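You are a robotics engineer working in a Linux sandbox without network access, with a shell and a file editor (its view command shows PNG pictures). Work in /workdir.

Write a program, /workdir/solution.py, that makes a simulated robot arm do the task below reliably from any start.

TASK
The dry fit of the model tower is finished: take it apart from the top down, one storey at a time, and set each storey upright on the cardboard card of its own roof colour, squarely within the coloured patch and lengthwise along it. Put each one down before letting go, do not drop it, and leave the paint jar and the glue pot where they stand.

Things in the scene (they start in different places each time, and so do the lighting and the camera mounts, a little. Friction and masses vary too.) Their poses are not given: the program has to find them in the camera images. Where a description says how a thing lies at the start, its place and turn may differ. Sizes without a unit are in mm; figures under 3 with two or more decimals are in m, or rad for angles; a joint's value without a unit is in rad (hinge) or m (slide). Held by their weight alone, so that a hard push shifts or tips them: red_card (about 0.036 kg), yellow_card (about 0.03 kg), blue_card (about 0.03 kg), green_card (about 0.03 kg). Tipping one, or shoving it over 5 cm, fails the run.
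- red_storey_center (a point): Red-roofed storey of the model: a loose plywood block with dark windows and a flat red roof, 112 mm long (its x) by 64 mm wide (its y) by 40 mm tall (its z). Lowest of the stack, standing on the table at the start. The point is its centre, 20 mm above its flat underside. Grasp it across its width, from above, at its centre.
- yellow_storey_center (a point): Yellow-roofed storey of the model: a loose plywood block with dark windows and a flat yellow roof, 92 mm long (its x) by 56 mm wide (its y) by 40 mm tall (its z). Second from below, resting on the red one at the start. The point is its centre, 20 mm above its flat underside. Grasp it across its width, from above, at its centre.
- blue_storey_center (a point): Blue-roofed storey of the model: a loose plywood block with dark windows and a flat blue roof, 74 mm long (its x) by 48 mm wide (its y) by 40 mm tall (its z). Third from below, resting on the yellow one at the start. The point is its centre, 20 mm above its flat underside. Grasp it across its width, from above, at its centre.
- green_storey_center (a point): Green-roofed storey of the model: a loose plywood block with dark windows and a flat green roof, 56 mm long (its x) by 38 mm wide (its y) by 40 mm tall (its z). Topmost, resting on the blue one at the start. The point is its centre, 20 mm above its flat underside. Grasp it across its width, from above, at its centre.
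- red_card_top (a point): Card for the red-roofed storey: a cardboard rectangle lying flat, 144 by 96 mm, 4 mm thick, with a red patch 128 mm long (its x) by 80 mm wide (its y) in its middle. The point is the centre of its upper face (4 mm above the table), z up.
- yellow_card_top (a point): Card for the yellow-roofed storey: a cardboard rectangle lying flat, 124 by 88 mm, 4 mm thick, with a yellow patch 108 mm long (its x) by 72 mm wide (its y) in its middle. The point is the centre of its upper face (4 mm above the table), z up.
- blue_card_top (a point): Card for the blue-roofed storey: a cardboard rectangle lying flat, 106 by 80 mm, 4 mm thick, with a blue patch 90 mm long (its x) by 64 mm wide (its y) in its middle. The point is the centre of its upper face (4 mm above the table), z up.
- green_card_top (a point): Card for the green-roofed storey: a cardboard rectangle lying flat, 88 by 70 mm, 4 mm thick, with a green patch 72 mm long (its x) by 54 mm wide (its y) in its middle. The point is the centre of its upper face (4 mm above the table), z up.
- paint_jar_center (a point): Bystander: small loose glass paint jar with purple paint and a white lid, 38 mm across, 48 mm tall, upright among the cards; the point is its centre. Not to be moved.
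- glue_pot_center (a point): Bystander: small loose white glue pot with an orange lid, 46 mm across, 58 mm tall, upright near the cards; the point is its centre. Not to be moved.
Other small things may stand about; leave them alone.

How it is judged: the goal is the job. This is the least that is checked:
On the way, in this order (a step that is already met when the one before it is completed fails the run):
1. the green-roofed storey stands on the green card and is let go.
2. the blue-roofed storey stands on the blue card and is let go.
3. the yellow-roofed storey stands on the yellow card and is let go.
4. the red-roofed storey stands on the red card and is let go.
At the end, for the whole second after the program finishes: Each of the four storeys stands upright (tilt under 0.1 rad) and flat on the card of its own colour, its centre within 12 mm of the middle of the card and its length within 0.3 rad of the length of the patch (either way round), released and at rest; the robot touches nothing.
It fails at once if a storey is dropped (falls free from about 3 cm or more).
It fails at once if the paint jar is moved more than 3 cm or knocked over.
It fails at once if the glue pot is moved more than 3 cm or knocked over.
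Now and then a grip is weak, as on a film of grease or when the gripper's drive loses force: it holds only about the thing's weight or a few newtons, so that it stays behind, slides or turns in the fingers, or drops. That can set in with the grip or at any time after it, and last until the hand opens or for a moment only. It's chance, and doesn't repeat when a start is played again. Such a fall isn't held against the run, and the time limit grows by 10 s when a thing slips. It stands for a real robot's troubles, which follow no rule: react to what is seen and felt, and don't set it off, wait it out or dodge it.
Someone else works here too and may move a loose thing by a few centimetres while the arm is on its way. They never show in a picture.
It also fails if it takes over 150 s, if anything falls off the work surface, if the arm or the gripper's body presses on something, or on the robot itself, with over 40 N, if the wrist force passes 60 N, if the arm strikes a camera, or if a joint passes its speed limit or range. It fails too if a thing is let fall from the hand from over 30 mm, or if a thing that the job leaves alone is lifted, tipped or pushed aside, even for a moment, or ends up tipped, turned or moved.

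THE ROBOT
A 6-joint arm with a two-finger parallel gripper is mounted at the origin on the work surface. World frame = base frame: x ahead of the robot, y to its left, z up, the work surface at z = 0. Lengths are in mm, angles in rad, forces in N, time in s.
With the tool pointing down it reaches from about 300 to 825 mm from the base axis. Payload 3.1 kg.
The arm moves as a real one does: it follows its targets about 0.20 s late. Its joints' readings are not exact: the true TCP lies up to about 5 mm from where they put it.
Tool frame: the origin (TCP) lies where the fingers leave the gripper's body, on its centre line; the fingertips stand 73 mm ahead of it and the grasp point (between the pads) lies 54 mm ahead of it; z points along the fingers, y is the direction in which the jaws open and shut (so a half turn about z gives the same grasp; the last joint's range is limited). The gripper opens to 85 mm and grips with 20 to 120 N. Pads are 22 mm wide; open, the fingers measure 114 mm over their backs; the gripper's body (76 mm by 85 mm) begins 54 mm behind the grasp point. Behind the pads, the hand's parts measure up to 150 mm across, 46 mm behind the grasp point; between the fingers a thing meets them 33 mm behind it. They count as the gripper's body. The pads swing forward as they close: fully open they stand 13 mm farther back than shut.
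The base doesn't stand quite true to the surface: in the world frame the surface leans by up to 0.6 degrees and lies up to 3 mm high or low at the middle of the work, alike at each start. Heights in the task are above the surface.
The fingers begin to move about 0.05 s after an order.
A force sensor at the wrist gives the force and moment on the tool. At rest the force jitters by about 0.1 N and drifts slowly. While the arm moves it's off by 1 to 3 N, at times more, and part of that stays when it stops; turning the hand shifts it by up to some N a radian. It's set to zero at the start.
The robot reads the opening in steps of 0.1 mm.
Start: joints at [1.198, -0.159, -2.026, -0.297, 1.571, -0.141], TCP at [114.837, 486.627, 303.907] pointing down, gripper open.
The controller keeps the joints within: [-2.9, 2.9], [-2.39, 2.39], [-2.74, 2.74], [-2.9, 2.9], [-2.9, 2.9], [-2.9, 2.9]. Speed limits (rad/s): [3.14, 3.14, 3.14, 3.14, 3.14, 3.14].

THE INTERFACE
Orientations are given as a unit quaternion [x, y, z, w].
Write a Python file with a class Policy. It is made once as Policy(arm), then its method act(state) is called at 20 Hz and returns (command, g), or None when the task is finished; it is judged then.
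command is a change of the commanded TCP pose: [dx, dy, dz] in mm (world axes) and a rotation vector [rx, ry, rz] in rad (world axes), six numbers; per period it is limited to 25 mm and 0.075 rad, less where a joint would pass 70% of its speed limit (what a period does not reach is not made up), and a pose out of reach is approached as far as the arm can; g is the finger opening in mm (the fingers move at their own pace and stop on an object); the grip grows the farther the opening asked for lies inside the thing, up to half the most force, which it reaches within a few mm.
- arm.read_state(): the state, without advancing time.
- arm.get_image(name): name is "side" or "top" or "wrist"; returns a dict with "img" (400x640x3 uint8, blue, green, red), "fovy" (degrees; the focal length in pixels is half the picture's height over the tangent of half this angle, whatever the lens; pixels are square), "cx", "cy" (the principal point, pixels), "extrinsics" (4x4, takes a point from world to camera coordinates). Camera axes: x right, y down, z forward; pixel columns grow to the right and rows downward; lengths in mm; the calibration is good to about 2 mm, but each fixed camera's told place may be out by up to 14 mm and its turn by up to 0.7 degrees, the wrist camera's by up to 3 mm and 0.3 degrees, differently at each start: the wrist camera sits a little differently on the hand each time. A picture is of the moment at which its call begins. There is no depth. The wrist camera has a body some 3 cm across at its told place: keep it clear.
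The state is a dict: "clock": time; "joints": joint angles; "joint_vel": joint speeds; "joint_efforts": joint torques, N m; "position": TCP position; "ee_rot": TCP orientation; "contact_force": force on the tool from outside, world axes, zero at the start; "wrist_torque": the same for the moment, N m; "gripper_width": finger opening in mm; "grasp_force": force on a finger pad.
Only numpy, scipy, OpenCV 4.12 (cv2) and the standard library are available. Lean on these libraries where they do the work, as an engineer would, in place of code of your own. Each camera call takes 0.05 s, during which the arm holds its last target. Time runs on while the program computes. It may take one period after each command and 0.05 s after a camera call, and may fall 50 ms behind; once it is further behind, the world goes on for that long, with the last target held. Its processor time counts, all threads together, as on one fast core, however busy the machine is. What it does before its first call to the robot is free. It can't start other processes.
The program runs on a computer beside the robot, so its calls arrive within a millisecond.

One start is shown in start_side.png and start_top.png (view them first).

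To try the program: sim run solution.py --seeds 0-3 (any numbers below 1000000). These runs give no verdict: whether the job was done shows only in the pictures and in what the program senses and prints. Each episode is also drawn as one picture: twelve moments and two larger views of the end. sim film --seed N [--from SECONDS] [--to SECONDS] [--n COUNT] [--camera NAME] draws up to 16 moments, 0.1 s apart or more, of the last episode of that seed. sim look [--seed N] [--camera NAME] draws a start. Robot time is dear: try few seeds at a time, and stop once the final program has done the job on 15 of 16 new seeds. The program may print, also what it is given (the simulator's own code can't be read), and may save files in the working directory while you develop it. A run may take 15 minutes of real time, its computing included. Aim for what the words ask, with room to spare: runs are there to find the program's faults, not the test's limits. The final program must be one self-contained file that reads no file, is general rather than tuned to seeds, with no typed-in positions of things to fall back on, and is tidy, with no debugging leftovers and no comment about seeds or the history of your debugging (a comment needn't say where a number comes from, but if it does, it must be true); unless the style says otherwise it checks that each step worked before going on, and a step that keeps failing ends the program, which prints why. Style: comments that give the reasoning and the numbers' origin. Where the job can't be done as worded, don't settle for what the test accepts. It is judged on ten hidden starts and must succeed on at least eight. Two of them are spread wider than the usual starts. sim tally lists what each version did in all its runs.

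View /workdir/start_side.png

View /workdir/start_top.png

```bash
cd /workdir; ls -la; sim --help; sim run --help; sim look --help; sim film --help; nproc; python3 -c "import cv2, scipy, numpy; print(cv2.__version__, scipy.__version__, numpy.__version__)"
```

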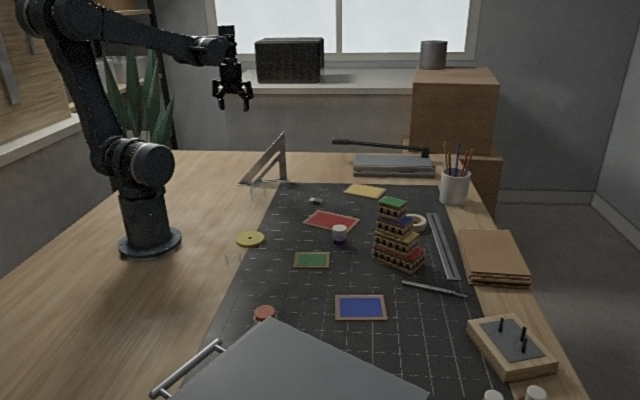

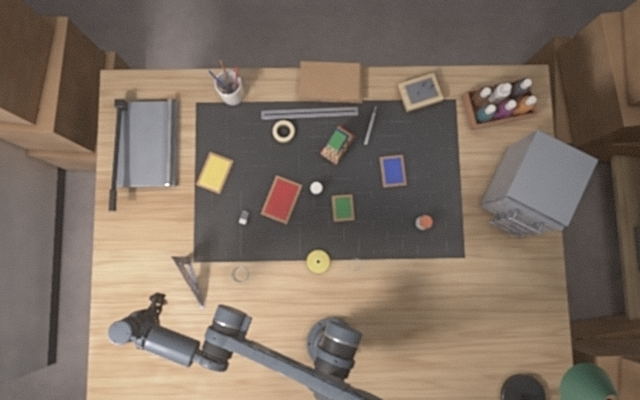

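```text
total 700
drwxr-xr-x  3 agent agent   4096 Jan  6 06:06 .
drwxr-xr-x 23 root  root    4096 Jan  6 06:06 ..
drwxr-xr-x  2 agent agent   4096 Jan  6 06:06 pics
-rw-r--r--  1 agent agent 351082 Jan  1  1970 start_side.png
-rw-r--r--  1 agent agent 352170 Jan  1  1970 start_top.png
usage: sim [-h] {run,look,film,tally} ...

positional arguments:
  {run,look,film,tally}

options:
  -h, --help            show this help message and exit
usage: sim run [-h] [--seeds SEEDS] [--film] program

positional arguments:
  program

options:
  -h, --help     show this help message and exit
  --seeds SEEDS
  --film
usage: sim look [-h] [--seed SEED] [--camera CAMERA]

options:
  -h, --help       show this help message and exit
  --seed SEED
  --camera CAMERA
usage: sim film [-h] [--seed SEED] [--from START] [--to STOP] [--n N]
                [--camera CAMERA]

options:
  -h, --help       show this help message and exit
  --seed SEED
  --from START
  --to STOP
  --n N
  --camera CAMERA
4
4.12.0 1.16.1 2.3.5
```

```bash
cd /workdir; for s in 0 1 2 3 4 5 6 7; do sim look --seed $s --camera top; done; sim look --seed 0 --camera wrist; sim look --seed 1; ls pics; sim tally
```

```text
picture: /workdir/pics/look_1.png
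picture: /workdir/pics/look_2.png
picture: /workdir/pics/look_3.png
picture: /workdir/pics/look_4.png
picture: /workdir/pics/look_5.png
picture: /workdir/pics/look_6.png
picture: /workdir/pics/look_7.png
picture: /workdir/pics/look_8.png
picture: /workdir/pics/look_9.png
picture: /workdir/pics/look_10.png
look_1.png
look_10.png
look_2.png
look_3.png
look_4.png
look_5.png
look_6.png
look_7.png
look_8.png
look_9.png
no runs yet
```

```bash
cd /workdir; python3 -c "
import cv2,numpy as np
ims=[cv2.imread(f'pics/look_{i}.png') for i in range(1,11)]
print([i.shape for i in ims])
c=[cv2.resize(i[30:310,130:530],None,fx=1.2,fy=1.2) for i in ims[:8]]
c.append(c[0]*0)
cv2.imwrite('m.png',np.vstack([np.hstack(c[k*3:k*3+3]) for k in range(3)]))
"
```

View /workdir/m.png

View /workdir/pics/look_9.png

View /workdir/pics/look_10.png

```text
[(400, 640, 3), (400, 640, 3), (400, 640, 3), (400, 640, 3), (400, 640, 3), (400, 640, 3), (400, 640, 3), (400, 640, 3), (400, 640, 3), (400, 640, 3)]
```

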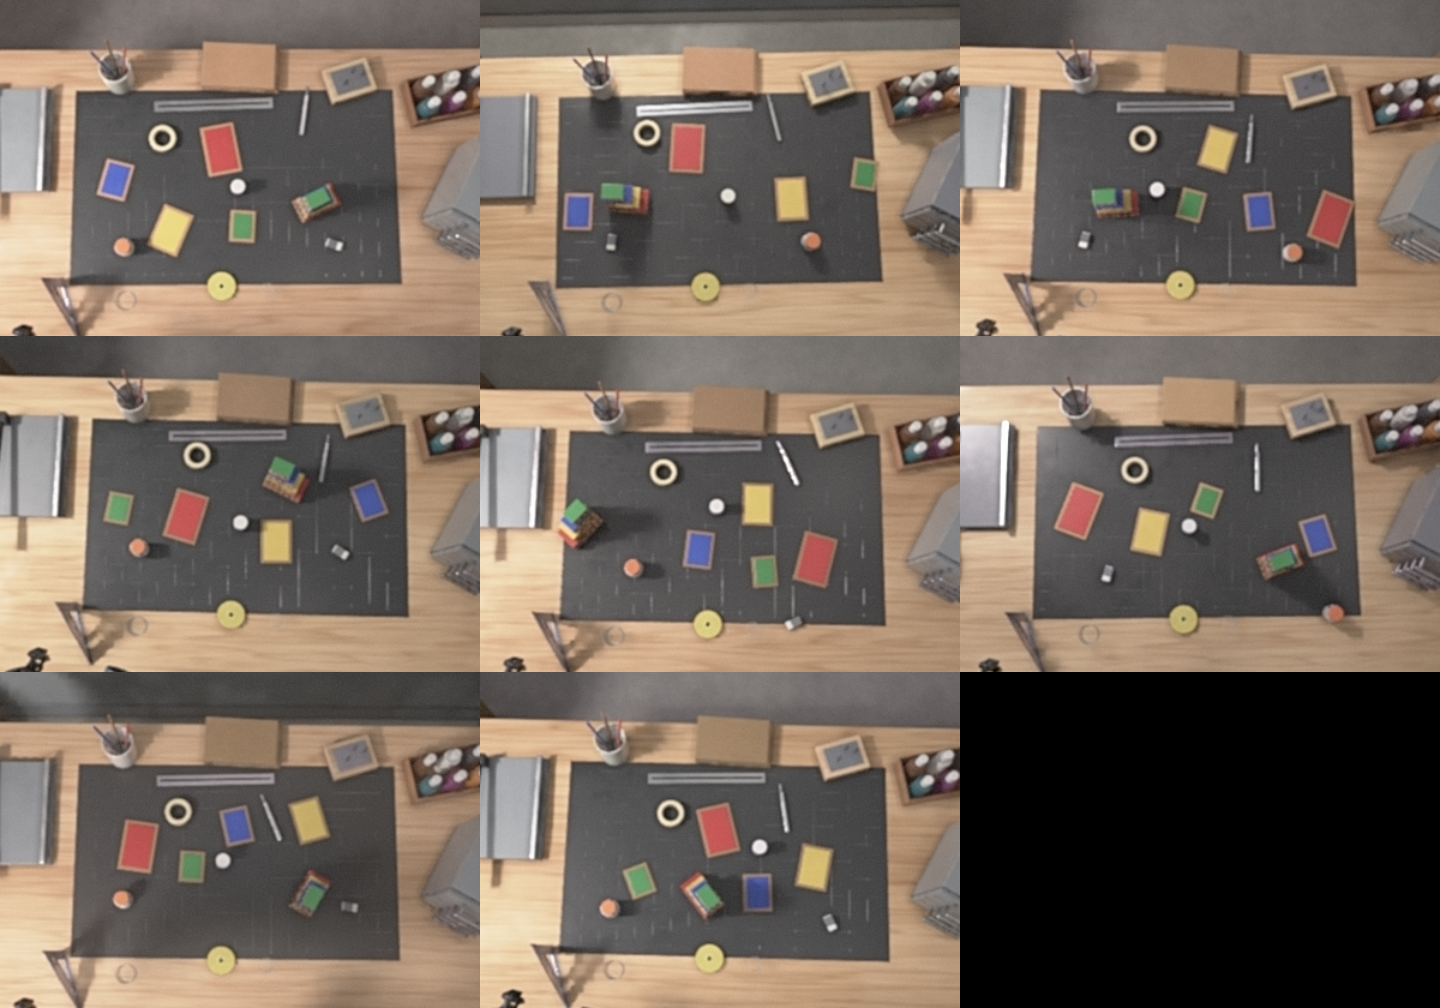

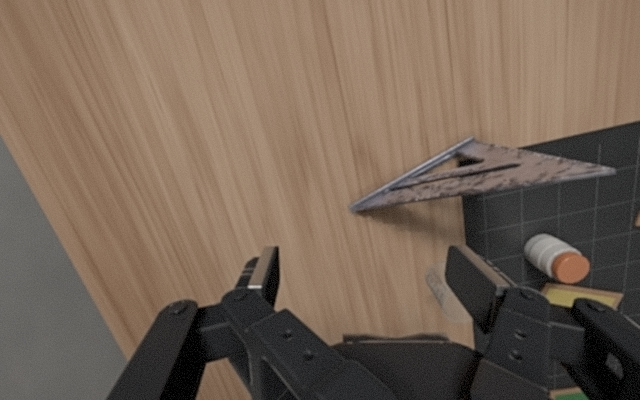

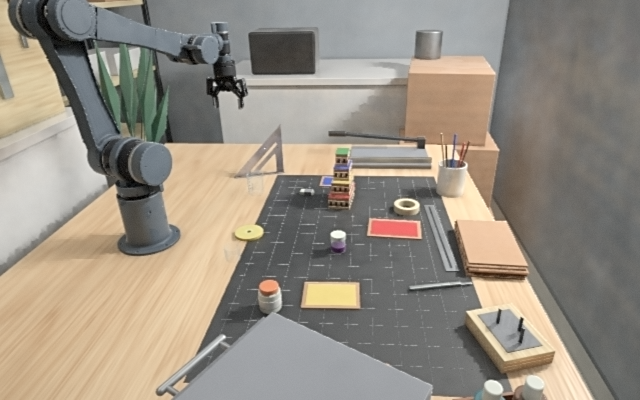

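```bash
cd /workdir; mkdir -p d; cat > probe.py <<'E'
import numpy as np, cv2, pickle
from scipy.spatial.transform import Rotation as R
np.set_printoptions(precision=3,suppress=True,linewidth=150)
class Policy:
    def __init__(s,arm):
        s.arm=arm; s.g=s.run(); s.log=[]; s.shots=[]
    def act(s,st):
        s.st=st; s.log.append(st)
        try: return next(s.g)
        except StopIteration:
            pickle.dump((s.log,s.shots),open('d/probe.pkl','wb')); return None
    def shot(s,n):
        st=s.arm.read_state(); im=s.arm.get_image(n); s.shots.append((n,st,im))
        cv2.imwrite(f'd/p{len(s.shots)}.png',im['img'])
        E=np.array(im['extrinsics']); T=np.linalg.inv(E)
        print(n,st['clock'],{k:v for k,v in im.items() if k not in('img','extrinsics')})
        if n=='wrist':
            H=np.eye(4);H[:3,:3]=R.from_quat(st['ee_rot']).as_matrix();H[:3,3]=st['position']
            print(np.linalg.inv(H)@T, np.array(st['joints']), np.array(st['position']),np.array(st['contact_force']))
        else: print(T)
    def go(s,p,yaw,g=85):
        Rt=R.from_euler('z',yaw)*R.from_euler('x',np.pi)
        d=np.array(p)-s.p; r=(Rt*s.R.inv()).as_rotvec()
        n=int(max(np.linalg.norm(d)/10,np.linalg.norm(r)/.035,4))
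        u=np.linspace(0,1,n+1);u=np.diff(u*u*(3-2*u))
        for k in u: yield list(d*k)+list(r*k),g
        s.p=np.array(p,float);s.R=Rt
        for k in range(14): yield [0]*6,g
    def run(s):
        print(s.st)
        s.p=np.array(s.st['position']);s.R=R.from_quat(s.st['ee_rot']);print(s.R.as_matrix())
        for n in('top','side','wrist'): s.shot(n)
        y0=np.arctan2(s.R.as_matrix()[1,0],s.R.as_matrix()[0,0]);print(y0)
        yield from s.go([330,370,330],y0);s.shot('wrist')
        for p,y in [([480,200,330],y0-.6),([520,0,330],y0-1.2),([500,-230,330],y0-1.2),([500,-230,280],y0-.6),([500,-230,280],y0-2.),([620,30,200],y0-1.5)]:
            if p[2]<250: yield from s.go([p[0],p[1],300],y)
            yield from s.go(p,y);s.shot('wrist')
        s.shot('top');s.shot('side')
        for g in(60,40,20,0):
            for k in range(12): yield [0]*6,g
            s.shot('wrist');print(s.st['gripper_width'],s.st['grasp_force'])
E
sim run probe.py --seeds 0
```

```text
seed 0: ran (19.3 s)
  peaks (forces smoothed over 0.04 s; joint_speed as a share of its limit): {'wrist_N': 2.99, 'joint_speed': 0.33}
  printed:
    {'clock': 0.0, 'joints': array([ 1.199, -0.158, -2.033, -0.289,  1.574, -0.141]), 'joint_vel': array([-0.   , -0.001, -0.   , -0.   , -0.001, -0.   ]), 'joint_efforts': array([ -0.021, -23.668,  18.244,  -4.472,  -0.011,   0.015]), 'position': array([112.716, 484.184, 298.665]), 'ee_rot': array([ 0.784,  0.621, -0.007,  0.002]), 'contact_force': array([0., 0., 0.]), 'wrist_torque': array([-0.   , -0.001,  0.   ]), 'grasp_force': 0.0, 'gripper_width': 85.40999999999998}
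    [[ 0.229  0.973 -0.008]
     [ 0.973 -0.229 -0.012]
     [-0.014 -0.006 -1.   ]]
    top 0.0 {'fovy': 46.66119010502341, 'cx': 314.91306634269523, 'cy': 201.74097382303935}
    [[  -0.013   -0.991    0.132  289.565]
     [  -1.       0.014    0.007   26.929]
     [  -0.009   -0.132   -0.991 1558.285]
     [   0.       0.       0.       1.   ]]
    side 0.05 {'fovy': 49.53758478484701, 'cx': 323.76124107144324, 'cy': 197.44268942512994}
    [[   0.995    0.042   -0.087  577.792]
     [   0.097   -0.414    0.905 -992.457]
     [   0.002   -0.909   -0.416  583.495]
     [   0.       0.       0.       1.   ]]
    wrist 0.1 {'fovy': 70.9966609023649, 'cx': 319.8484201433078, 'cy': 194.79375437016333}
    [[  0.001  -0.959  -0.283  72.338]
     [  1.      0.001  -0.001 -20.131]
     [  0.001  -0.283   0.959 -69.754]
     [  0.      0.      0.      1.   ]] [ 1.199 -0.159 -2.033 -0.289  1.574 -0.141] [112.713 484.179 298.692] [ 0.015 -0.043  0.028]
    1.3400856522084656
    wrist 2.05 {'fovy': 70.9966609023649, 'cx': 319.8484201433078, 'cy': 194.79375437016333}
    [[  0.001  -0.959  -0.283  72.336]
     [  1.      0.001  -0.001 -20.132]
     [  0.001  -0.283   0.959 -69.754]
     [  0.      0.      0.      1.   ]] [ 0.7   -0.192 -1.972 -0.223  1.574 -0.639] [332.034 372.408 335.159] [ 0.08   0.089 -0.08 ]
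    wrist 3.9 {'fovy': 70.9966609023649, 'cx': 319.8484201433078, 'cy': 194.79375437016333}
    [[  0.001  -0.959  -0.283  72.337]
     [  1.      0.001  -0.001 -20.128]
     [  0.001  -0.283   0.959 -69.764]
     [  0.      0.      0.      1.   ]] [ 0.263 -0.117 -1.908 -0.234  1.571 -0.477] [482.002 202.46  335.175] [ 3.381 -1.76  -0.041]
    wrist 5.65 {'fovy': 70.9966609023649, 'cx': 319.8484201433078, 'cy': 194.79375437016333}
    [[  0.001  -0.959  -0.283  72.336]
     [  1.      0.001  -0.001 -20.122]
     [  0.001  -0.283   0.959 -69.757]
     [  0.      0.      0.      1.   ]] [-0.129 -0.12  -1.91  -0.235  1.568 -0.269] [522.077   2.503 335.25 ] [ 5.248 -5.03   0.206]
    wrist 7.55 {'fovy': 70.9966609023649, 'cx': 319.8484201433078, 'cy': 194.79375437016333}
    [[  0.001  -0.959  -0.283  72.337]
     [  1.      0.001  -0.001 -20.132]
     [  0.001  -0.283   0.959 -69.762]
     [  0.      0.      0.      1.   ]] [-0.554 -0.031 -1.828 -0.24   1.575 -0.694] [ 502.147 -227.385  335.232] [ 5.39  -5.071  0.197]
    wrist 9.15 {'fovy': 70.9966609023649, 'cx': 319.8484201433078, 'cy': 194.79375437016333}
    [[  0.001  -0.959  -0.283  72.34 ]
     [  1.      0.001  -0.001 -20.136]
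     [  0.001  -0.283   0.959 -69.755]
     [  0.      0.      0.      1.   ]] [-0.557  0.016 -1.925 -0.379  1.582 -1.296] [ 502.267 -227.675  285.621] [ 3.542 -1.863  0.289]
    wrist 11.9 {'fovy': 70.9966609023649, 'cx': 319.8484201433078, 'cy': 194.79375437016333}
    [[  0.001  -0.959  -0.283  72.338]
     [  1.      0.001  -0.001 -20.137]
     [  0.001  -0.283   0.959 -69.768]
     [  0.      0.      0.      1.   ]] [-0.551  0.016 -1.93  -0.386  1.564  0.109] [ 501.825 -227.322  284.196] [  4.391 -10.273   0.145]
    wrist 15.25 {'fovy': 70.9966609023649, 'cx': 319.8484201433078, 'cy': 194.79375437016333}
    [[  0.001  -0.959  -0.283  72.335]
     [  1.      0.001  -0.001 -20.135]
     [  0.001  -0.283   0.959 -69.746]
     [  0.      0.      0.      1.   ]] [-0.059  0.328 -1.81  -0.581  1.564  0.102] [622.293  32.691 205.692] [ 5.404 -7.121  0.438]
    top 15.3 {'fovy': 46.66119010502341, 'cx': 314.91306634269523, 'cy': 201.74097382303935}
    [[  -0.013   -0.991    0.132  289.565]
     [  -1.       0.014    0.007   26.929]
     [  -0.009   -0.132   -0.991 1558.285]
     [   0.       0.       0.       1.   ]]
    side 15.35 {'fovy': 49.53758478484701, 'cx': 323.76124107144324, 'cy': 197.44268942512994}
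    [[   0.995    0.042   -0.087  577.792]
     [   0.097   -0.414    0.905 -992.457]
     [   0.002   -0.909   -0.416  583.495]
     [   0.       0.       0.       1.   ]]
    wrist 16.0 {'fovy': 70.9966609023649, 'cx': 319.8484201433078, 'cy': 194.79375437016333}
    [[  0.001  -0.959  -0.283  72.34 ]
     [  1.      0.001  -0.001 -20.134]
     [  0.001  -0.283   0.959 -69.759]
     [  0.      0.      0.      1.   ]] [-0.059  0.328 -1.81  -0.581  1.564  0.102] [622.112  32.696 205.25 ] [ 5.531 -7.215  0.342]
    60.059999999999995 0.0
    wrist 16.65 {'fovy': 70.9966609023649, 'cx': 319.8484201433078, 'cy': 194.79375437016333}
    [[  0.001  -0.959  -0.283  72.339]
     [  1.      0.001  -0.001 -20.131]
     [  0.001  -0.283   0.959 -69.754]
     [  0.      0.      0.      1.   ]] [-0.059  0.328 -1.81  -0.581  1.563  0.102] [622.106  32.606 205.254] [ 5.397 -7.126  0.345]
    40.04 0.0
    wrist 17.3 {'fovy': 70.9966609023649, 'cx': 319.8484201433078, 'cy': 194.79375437016333}
    [[  0.001  -0.959  -0.283  72.339]
     [  1.      0.001  -0.001 -20.133]
     [  0.001  -0.283   0.959 -69.759]
     [  0.      0.      0.      1.   ]] [-0.059  0.328 -1.81  -0.581  1.563  0.102] [622.107  32.592 205.252] [ 5.372 -7.266  0.331]
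    20.02 0.0
    wrist 17.95 {'fovy': 70.9966609023649, 'cx': 319.8484201433078, 'cy': 194.79375437016333}
    [[  0.001  -0.959  -0.283  72.339]
     [  1.      0.001  -0.001 -20.132]
     [  0.001  -0.283   0.959 -69.76 ]
     [  0.      0.      0.      1.   ]] [-0.059  0.328 -1.81  -0.581  1.563  0.102] [622.106  32.597 205.249] [ 5.353 -7.147  0.24 ]
    0.0 0.0
seed 0 drawn, picture: /workdir/pics/film_1_0.png
1 run
```

```bash
cd /workdir; python3 -c "
import cv2,numpy as np
c=[cv2.imread(f'd/p{i}.png') for i in [4,5,6,7,8,9,10,11,12,13,14,16]]
cv2.imwrite('m.png',np.vstack([np.hstack(c[k*3:k*3+3]) for k in range(4)]))
"
```

View /workdir/m.png

View /workdir/pics/film_1_0.png

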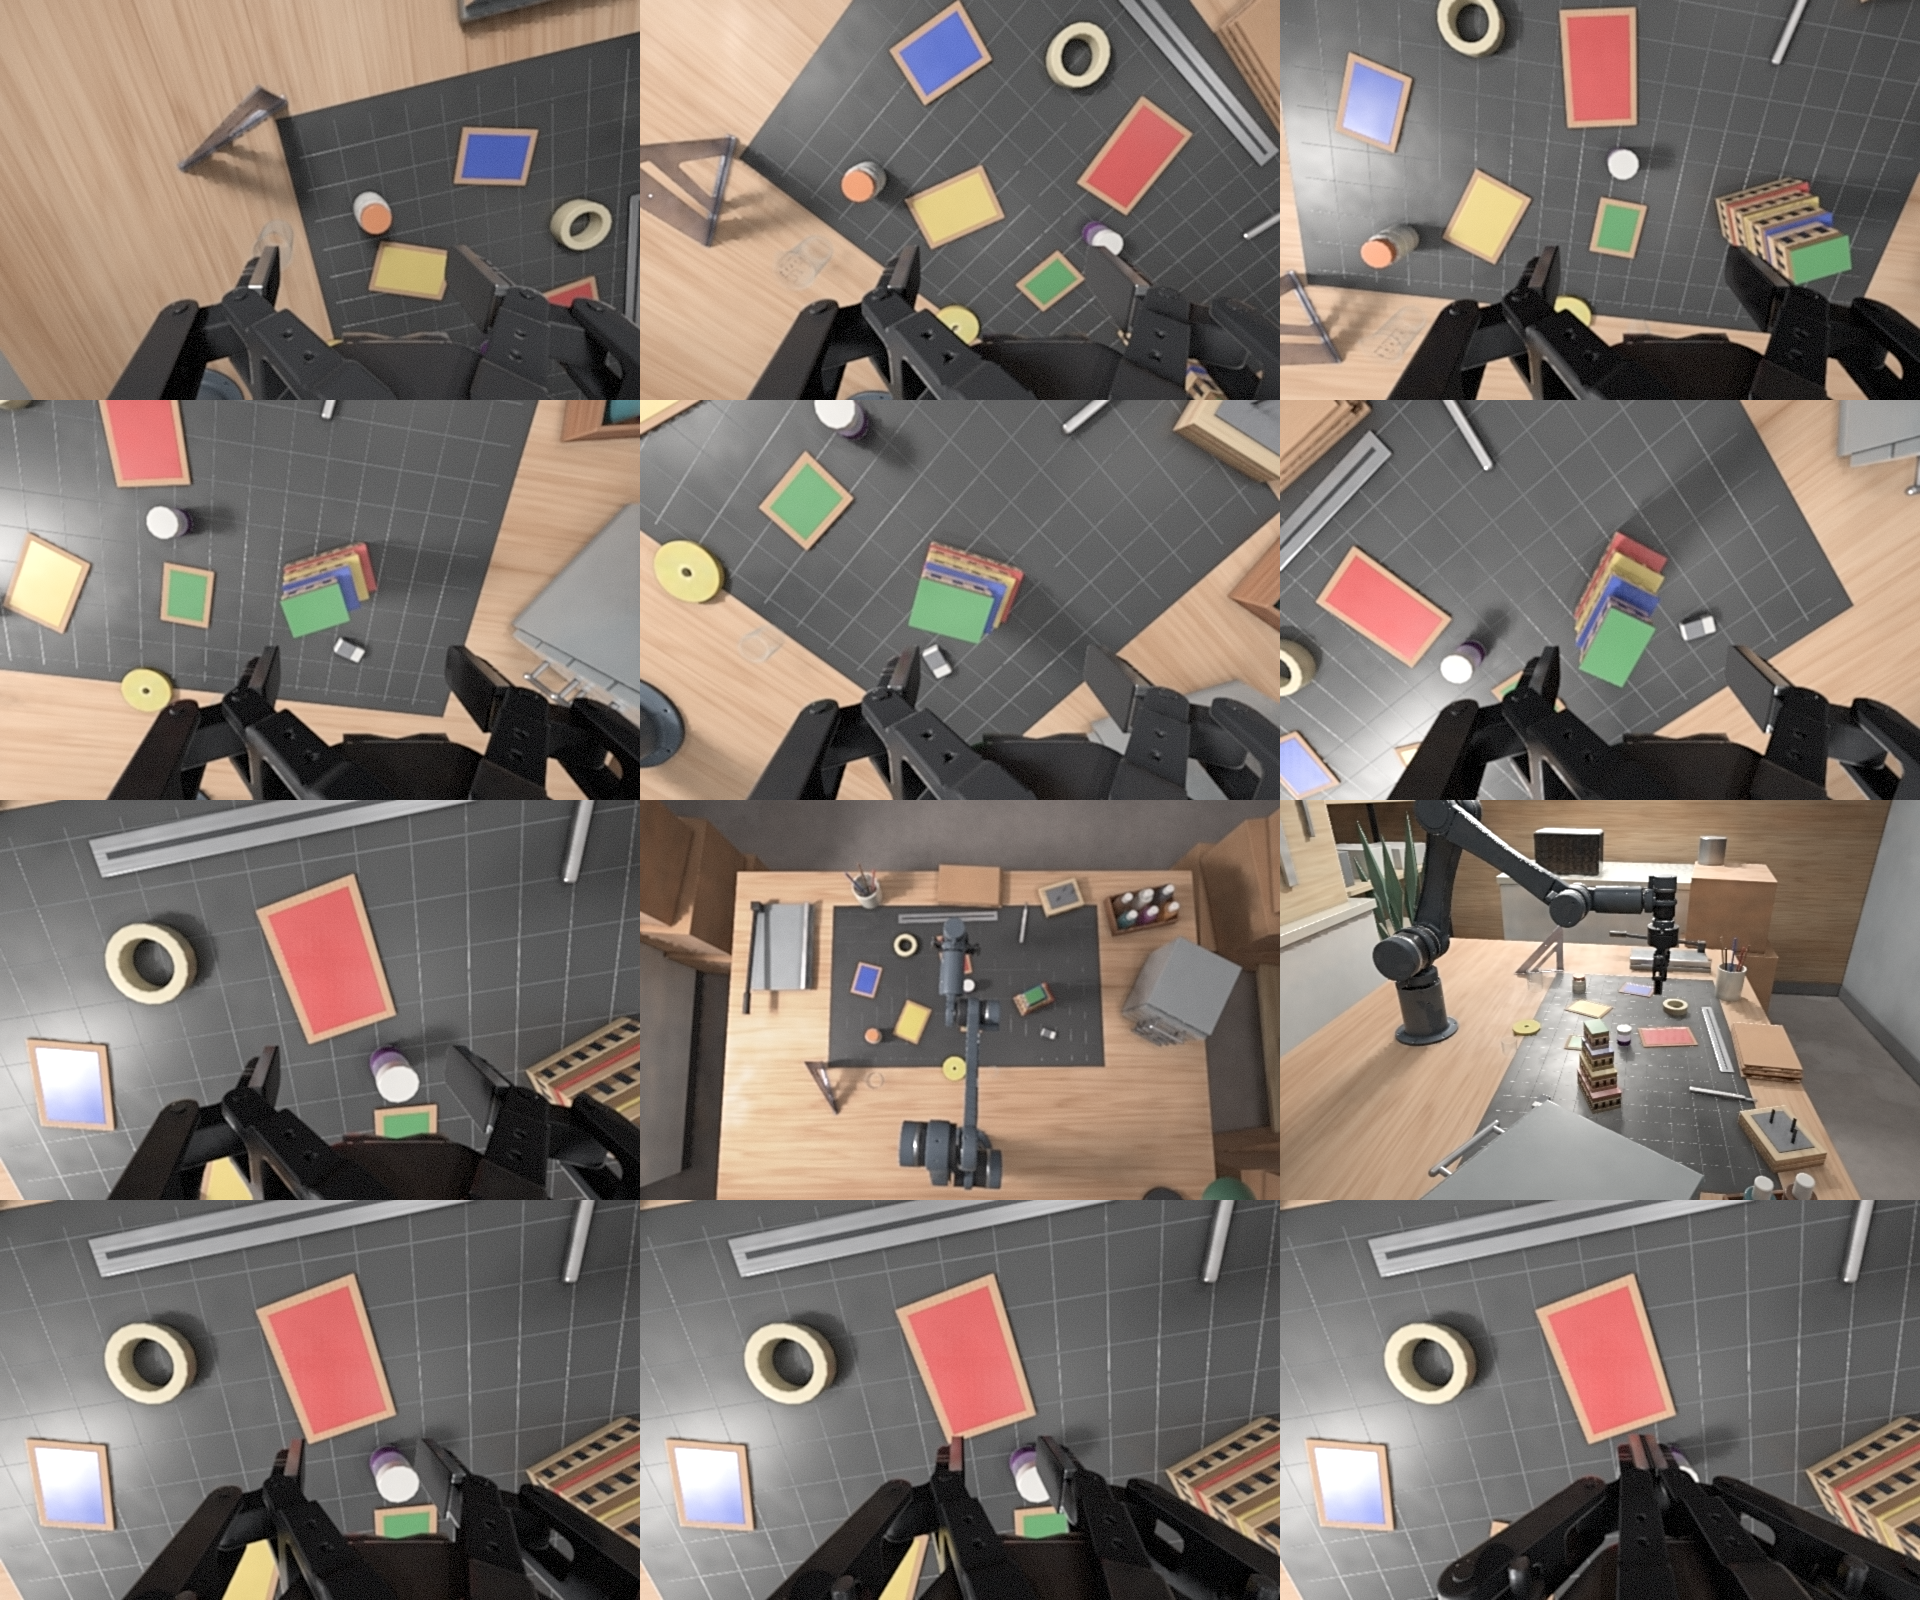

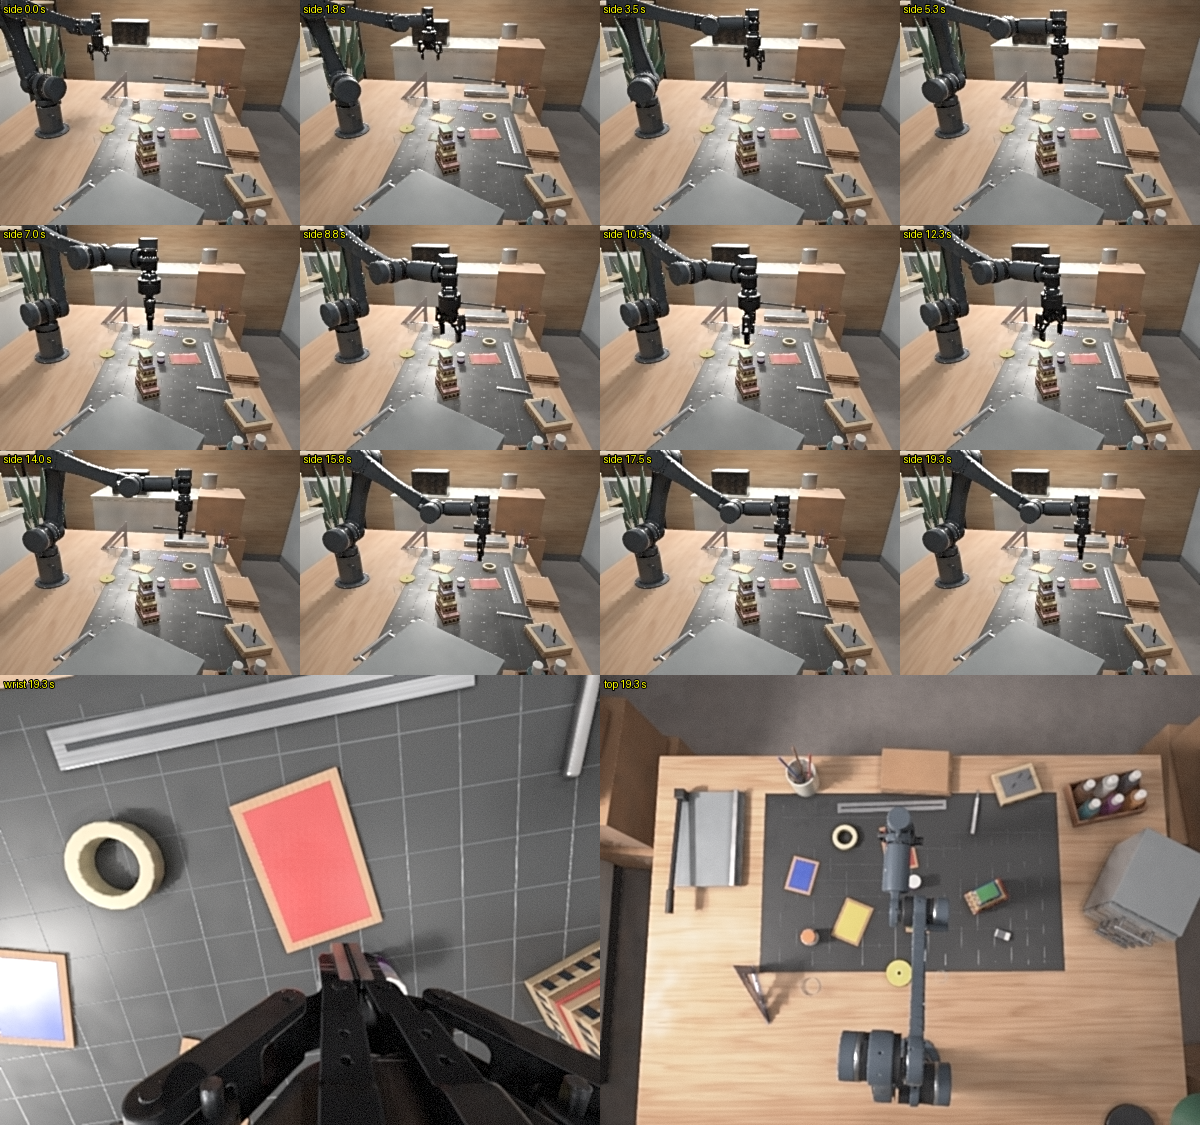

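```bash
cd /workdir; cat > a.py <<'E'
import pickle,numpy as np,cv2
from scipy.spatial.transform import Rotation as R
np.set_printoptions(precision=3,suppress=True,linewidth=170)
log,shots=pickle.load(open('d/probe.pkl','rb'))
for s in log[:45]+log[270:305]+log[305:320]:
    print(round(s['clock'],2),s['position'],R.from_quat(s['ee_rot']).as_matrix()[:2,2],s['contact_force'],round(s['gripper_width'],1))
c=[cv2.resize(cv2.imread(f'd/p{i}.png')[y:y+160,x:x+200],None,fx=4,fy=4,interpolation=cv2.INTER_CUBIC) for i,x,y in [(8,230,110),(6,410,150),(10,0,200),(1,300,110)]]
cv2.imwrite('m.png',np.vstack([np.hstack(c[:2]),np.hstack(c[2:])]))
E
python3 a.py; for s in $(seq 8 39); do sim look --seed $s --camera top >/dev/null; done; ls pics | wc -l
```

View /workdir/m.png

```text
0.0 [112.716 484.184 298.665] [-0.008 -0.012] [0. 0. 0.] 85.4
0.2 [112.712 484.177 298.697] [-0.008 -0.012] [-0.082  0.015 -0.081] 85.4
0.25 [112.714 484.159 298.733] [-0.008 -0.012] [ 0.031 -0.047 -0.108] 85.0
0.3 [112.758 484.104 298.987] [-0.008 -0.011] [-0.189  0.023 -0.129] 85.0
0.35 [113.145 483.909 299.721] [-0.008 -0.01 ] [-0.182  0.629 -0.003] 85.0
0.4 [115.111 483.227 301.093] [-0.007 -0.007] [-2.713  0.524 -0.065] 85.0
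0.45 [120.598 481.617 303.134] [-0.004 -0.004] [0.092 0.292 0.355] 85.0
0.5 [126.929 479.587 305.643] [-0.002  0.001] [-1.092  0.533  0.055] 85.0
0.55 [134.971 476.655 308.525] [0.    0.005] [-0.306  0.924 -0.067] 85.0
0.6 [143.586 472.466 310.091] [0.001 0.006] [-1.271  0.389  0.247] 85.0
0.65 [153.322 467.505 311.279] [0.001 0.007] [-0.748  1.171 -0.035] 85.0
0.7 [164.016 462.102 312.836] [0.002 0.007] [-1.161  0.244  0.115] 85.0
0.75 [175.589 456.251 314.565] [0.003 0.008] [-1.677 -0.49   0.661] 85.0
0.8 [187.807 450.013 316.334] [0.003 0.009] [-0.749  0.511 -0.335] 85.0
0.85 [200.416 443.3   317.768] [0.004 0.009] [-0.016 -0.62   0.567] 85.0
0.9 [213.138 436.161 318.466] [0.003 0.008] [-0.661 -0.368  0.067] 85.0
0.95 [225.838 428.725 318.618] [0.002 0.006] [-0.474 -0.492 -0.293] 85.0
1.0 [238.456 421.381 318.709] [0.001 0.004] [ 0.043  0.241 -1.152] 85.0
1.05 [251.155 414.433 320.291] [0.001 0.004] [ 0.06   0.162 -0.153] 85.0
1.1 [263.492 407.825 323.026] [0.003 0.006] [ 0.244  0.054 -0.291] 85.0
1.15 [275.274 401.4   326.056] [0.006 0.009] [ 0.511 -0.123  0.338] 85.0
1.2 [286.479 395.38  328.491] [0.008 0.01 ] [0.853 0.731 0.143] 85.0
1.25 [296.933 389.509 330.061] [0.009 0.011] [-0.062  0.127  0.25 ] 85.0
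1.3 [306.757 383.805 331.346] [0.009 0.011] [-0.686 -0.081 -0.042] 85.0
1.35 [315.906 378.227 332.462] [0.01  0.011] [ 0.425  0.418 -0.827] 85.0
1.4 [321.946 374.836 333.333] [0.012 0.009] [ 0.206  0.858 -0.173] 85.0
1.45 [325.711 373.233 334.118] [0.012 0.009] [ 0.195 -0.537  0.173] 85.0
1.5 [328.809 371.783 334.63 ] [0.014 0.008] [0.669 0.244 0.129] 85.0
1.55 [330.273 371.455 334.879] [0.013 0.008] [0.158 0.169 0.198] 85.0
1.6 [331.104 371.423 334.979] [0.012 0.009] [0.091 0.303 0.085] 85.0
1.65 [331.541 371.557 335.034] [0.011 0.01 ] [0.16  0.273 0.206] 85.0
1.7 [331.765 371.737 335.067] [0.01 0.01] [ 0.021  0.1   -0.001] 85.0
1.75 [331.866 371.926 335.091] [0.01 0.01] [ 0.105  0.233 -0.091] 85.0
1.8 [331.929 372.071 335.102] [0.01  0.011] [-0.043  0.168 -0.021] 85.0
1.85 [331.969 372.177 335.107] [0.009 0.011] [ 0.114  0.183 -0.048] 85.0
1.9 [331.994 372.263 335.118] [0.009 0.011] [ 0.081  0.161 -0.001] 85.0
1.95 [332.018 372.322 335.131] [0.009 0.011] [0.167 0.139 0.006] 85.0
2.0 [332.031 372.368 335.136] [0.009 0.011] [0.038 0.05  0.063] 85.0
2.05 [332.034 372.408 335.159] [0.009 0.011] [ 0.08   0.089 -0.08 ] 85.0
2.15 [332.036 372.454 335.18 ] [0.009 0.012] [-0.009  0.189 -0.149] 85.0
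2.2 [332.049 372.445 335.184] [0.009 0.012] [-0.184  0.192 -0.065] 85.0
2.25 [332.195 372.306 335.175] [0.009 0.012] [-0.09   0.236  0.059] 85.0
2.3 [332.521 371.985 335.144] [0.008 0.012] [-0.193  0.445  0.146] 85.0
2.35 [333.051 371.478 335.112] [0.008 0.012] [-0.588  0.554 -0.068] 85.0
2.4 [336.398 368.671 335.151] [0.003 0.018] [-0.169  0.502 -0.064] 85.0
13.95 [622.084  32.272 305.239] [ 0.013 -0.007] [ 5.221 -7.196  0.226] 85.0
14.0 [622.094  32.263 305.235] [ 0.013 -0.007] [ 5.356 -7.16   0.237] 85.0
14.05 [622.107  32.255 305.231] [ 0.012 -0.007] [ 5.242 -7.128  0.189] 85.0
14.1 [622.115  32.243 305.242] [ 0.013 -0.007] [ 5.266 -7.157  0.335] 85.0
14.15 [622.146  32.255 305.154] [ 0.012 -0.007] [ 5.237 -6.964  0.395] 85.0
14.2 [622.3    32.241 304.556] [ 0.012 -0.007] [ 4.679 -7.107  0.112] 85.0
14.25 [623.498  32.136 303.58 ] [ 0.017 -0.008] [ 5.7   -7.323  1.647] 85.0
14.3 [624.25   32.137 299.081] [ 0.021 -0.008] [ 5.649 -6.788  2.611] 85.0
14.35 [624.363  32.124 289.923] [ 0.019 -0.008] [ 5.556 -6.997  1.165] 85.0
14.4 [624.478  32.069 278.576] [ 0.018 -0.008] [ 5.789 -8.167  0.586] 85.0
14.45 [624.662  32.133 266.17 ] [ 0.017 -0.008] [ 5.401 -6.722  0.186] 85.0
14.5 [624.736  32.027 253.163] [ 0.016 -0.008] [ 5.833 -6.675  0.787] 85.0
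14.55 [624.579  32.106 240.528] [ 0.014 -0.008] [ 6.014 -7.038 -0.463] 85.0
14.6 [624.277  32.064 229.547] [ 0.012 -0.007] [ 5.331 -6.879 -0.67 ] 85.0
14.65 [623.959  32.089 221.244] [ 0.011 -0.007] [ 5.111 -7.491 -0.656] 85.0
14.7 [623.838  32.128 215.914] [ 0.011 -0.007] [ 5.49  -7.043 -0.824] 85.0
14.75 [623.784  32.082 212.695] [ 0.013 -0.008] [ 5.408 -7.426  0.034] 85.0
14.8 [623.598  32.164 210.546] [ 0.014 -0.008] [ 5.388 -7.116  0.339] 85.0
14.85 [623.354  32.125 209.04 ] [ 0.014 -0.008] [ 5.231 -7.25  -0.006] 85.0
14.9 [623.126  32.178 208.026] [ 0.014 -0.008] [ 5.228 -7.303  0.109] 85.0
14.95 [622.934  32.175 207.343] [ 0.014 -0.008] [ 5.324 -7.232  0.194] 85.0
15.0 [622.778  32.176 206.861] [ 0.014 -0.008] [ 5.282 -7.28   0.199] 85.0
15.05 [622.637  32.31  206.484] [ 0.014 -0.008] [ 5.322 -7.439  0.501] 85.0
15.1 [622.503  32.584 206.197] [ 0.014 -0.008] [ 5.366 -6.871  0.501] 85.0
15.15 [622.418  32.644 205.988] [ 0.013 -0.008] [ 5.148 -7.1    0.339] 85.0
15.2 [622.345  32.678 205.815] [ 0.013 -0.008] [ 5.331 -7.295  0.383] 85.0
15.25 [622.293  32.691 205.692] [ 0.013 -0.008] [ 5.404 -7.121  0.438] 85.0
15.45 [622.171  32.7   205.385] [ 0.013 -0.007] [ 5.467 -7.147  0.396] 85.0
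15.5 [622.167  32.697 205.375] [ 0.013 -0.007] [ 5.451 -7.316  0.375] 79.4
15.55 [622.14   32.702 205.317] [ 0.013 -0.007] [ 5.373 -7.397  0.231] 72.8
15.6 [622.13   32.701 205.289] [ 0.013 -0.007] [ 5.412 -7.393  0.375] 65.8
15.65 [622.122  32.702 205.27 ] [ 0.013 -0.007] [ 5.534 -7.398  0.248] 60.4
15.7 [622.11   32.699 205.24 ] [ 0.012 -0.007] [ 5.419 -7.229  0.339] 60.1
15.75 [622.121  32.692 205.256] [ 0.013 -0.007] [ 5.529 -7.298  0.28 ] 60.1
15.8 [622.113  32.691 205.251] [ 0.012 -0.007] [ 5.441 -7.206  0.279] 60.1
15.85 [622.114  32.698 205.255] [ 0.012 -0.007] [ 5.46  -7.175  0.373] 60.1
15.9 [622.115  32.697 205.25 ] [ 0.012 -0.007] [ 5.515 -7.25   0.29 ] 60.1
15.95 [622.11   32.709 205.239] [ 0.012 -0.007] [ 5.485 -7.15   0.325] 60.1
16.0 [622.112  32.696 205.25 ] [ 0.012 -0.007] [ 5.531 -7.215  0.342] 60.1
16.1 [622.11   32.58  205.252] [ 0.012 -0.008] [ 5.576 -7.198  0.393] 60.1
16.15 [622.113  32.604 205.27 ] [ 0.012 -0.008] [ 5.478 -7.173  0.231] 54.2
16.2 [622.095  32.595 205.224] [ 0.012 -0.008] [ 5.436 -7.24   0.128] 46.8
16.25 [622.106  32.59  205.251] [ 0.012 -0.008] [ 5.462 -7.237  0.278] 40.6
16.3 [622.103  32.604 205.238] [ 0.012 -0.008] [ 5.441 -7.22   0.246] 40.0
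16.35 [622.11   32.583 205.251] [ 0.012 -0.008] [ 5.393 -7.199  0.373] 40.0
16.4 [622.108  32.605 205.247] [ 0.012 -0.008] [ 5.287 -7.196  0.331] 40.0
16.45 [622.105  32.59  205.245] [ 0.012 -0.008] [ 5.346 -7.217  0.296] 40.0
16.5 [622.108  32.603 205.253] [ 0.012 -0.008] [ 5.424 -7.133  0.298] 40.0
16.55 [622.112  32.592 205.258] [ 0.012 -0.008] [ 5.359 -7.071  0.343] 40.0
16.6 [622.112  32.592 205.259] [ 0.012 -0.008] [ 5.43  -7.234  0.402] 40.0
43
```

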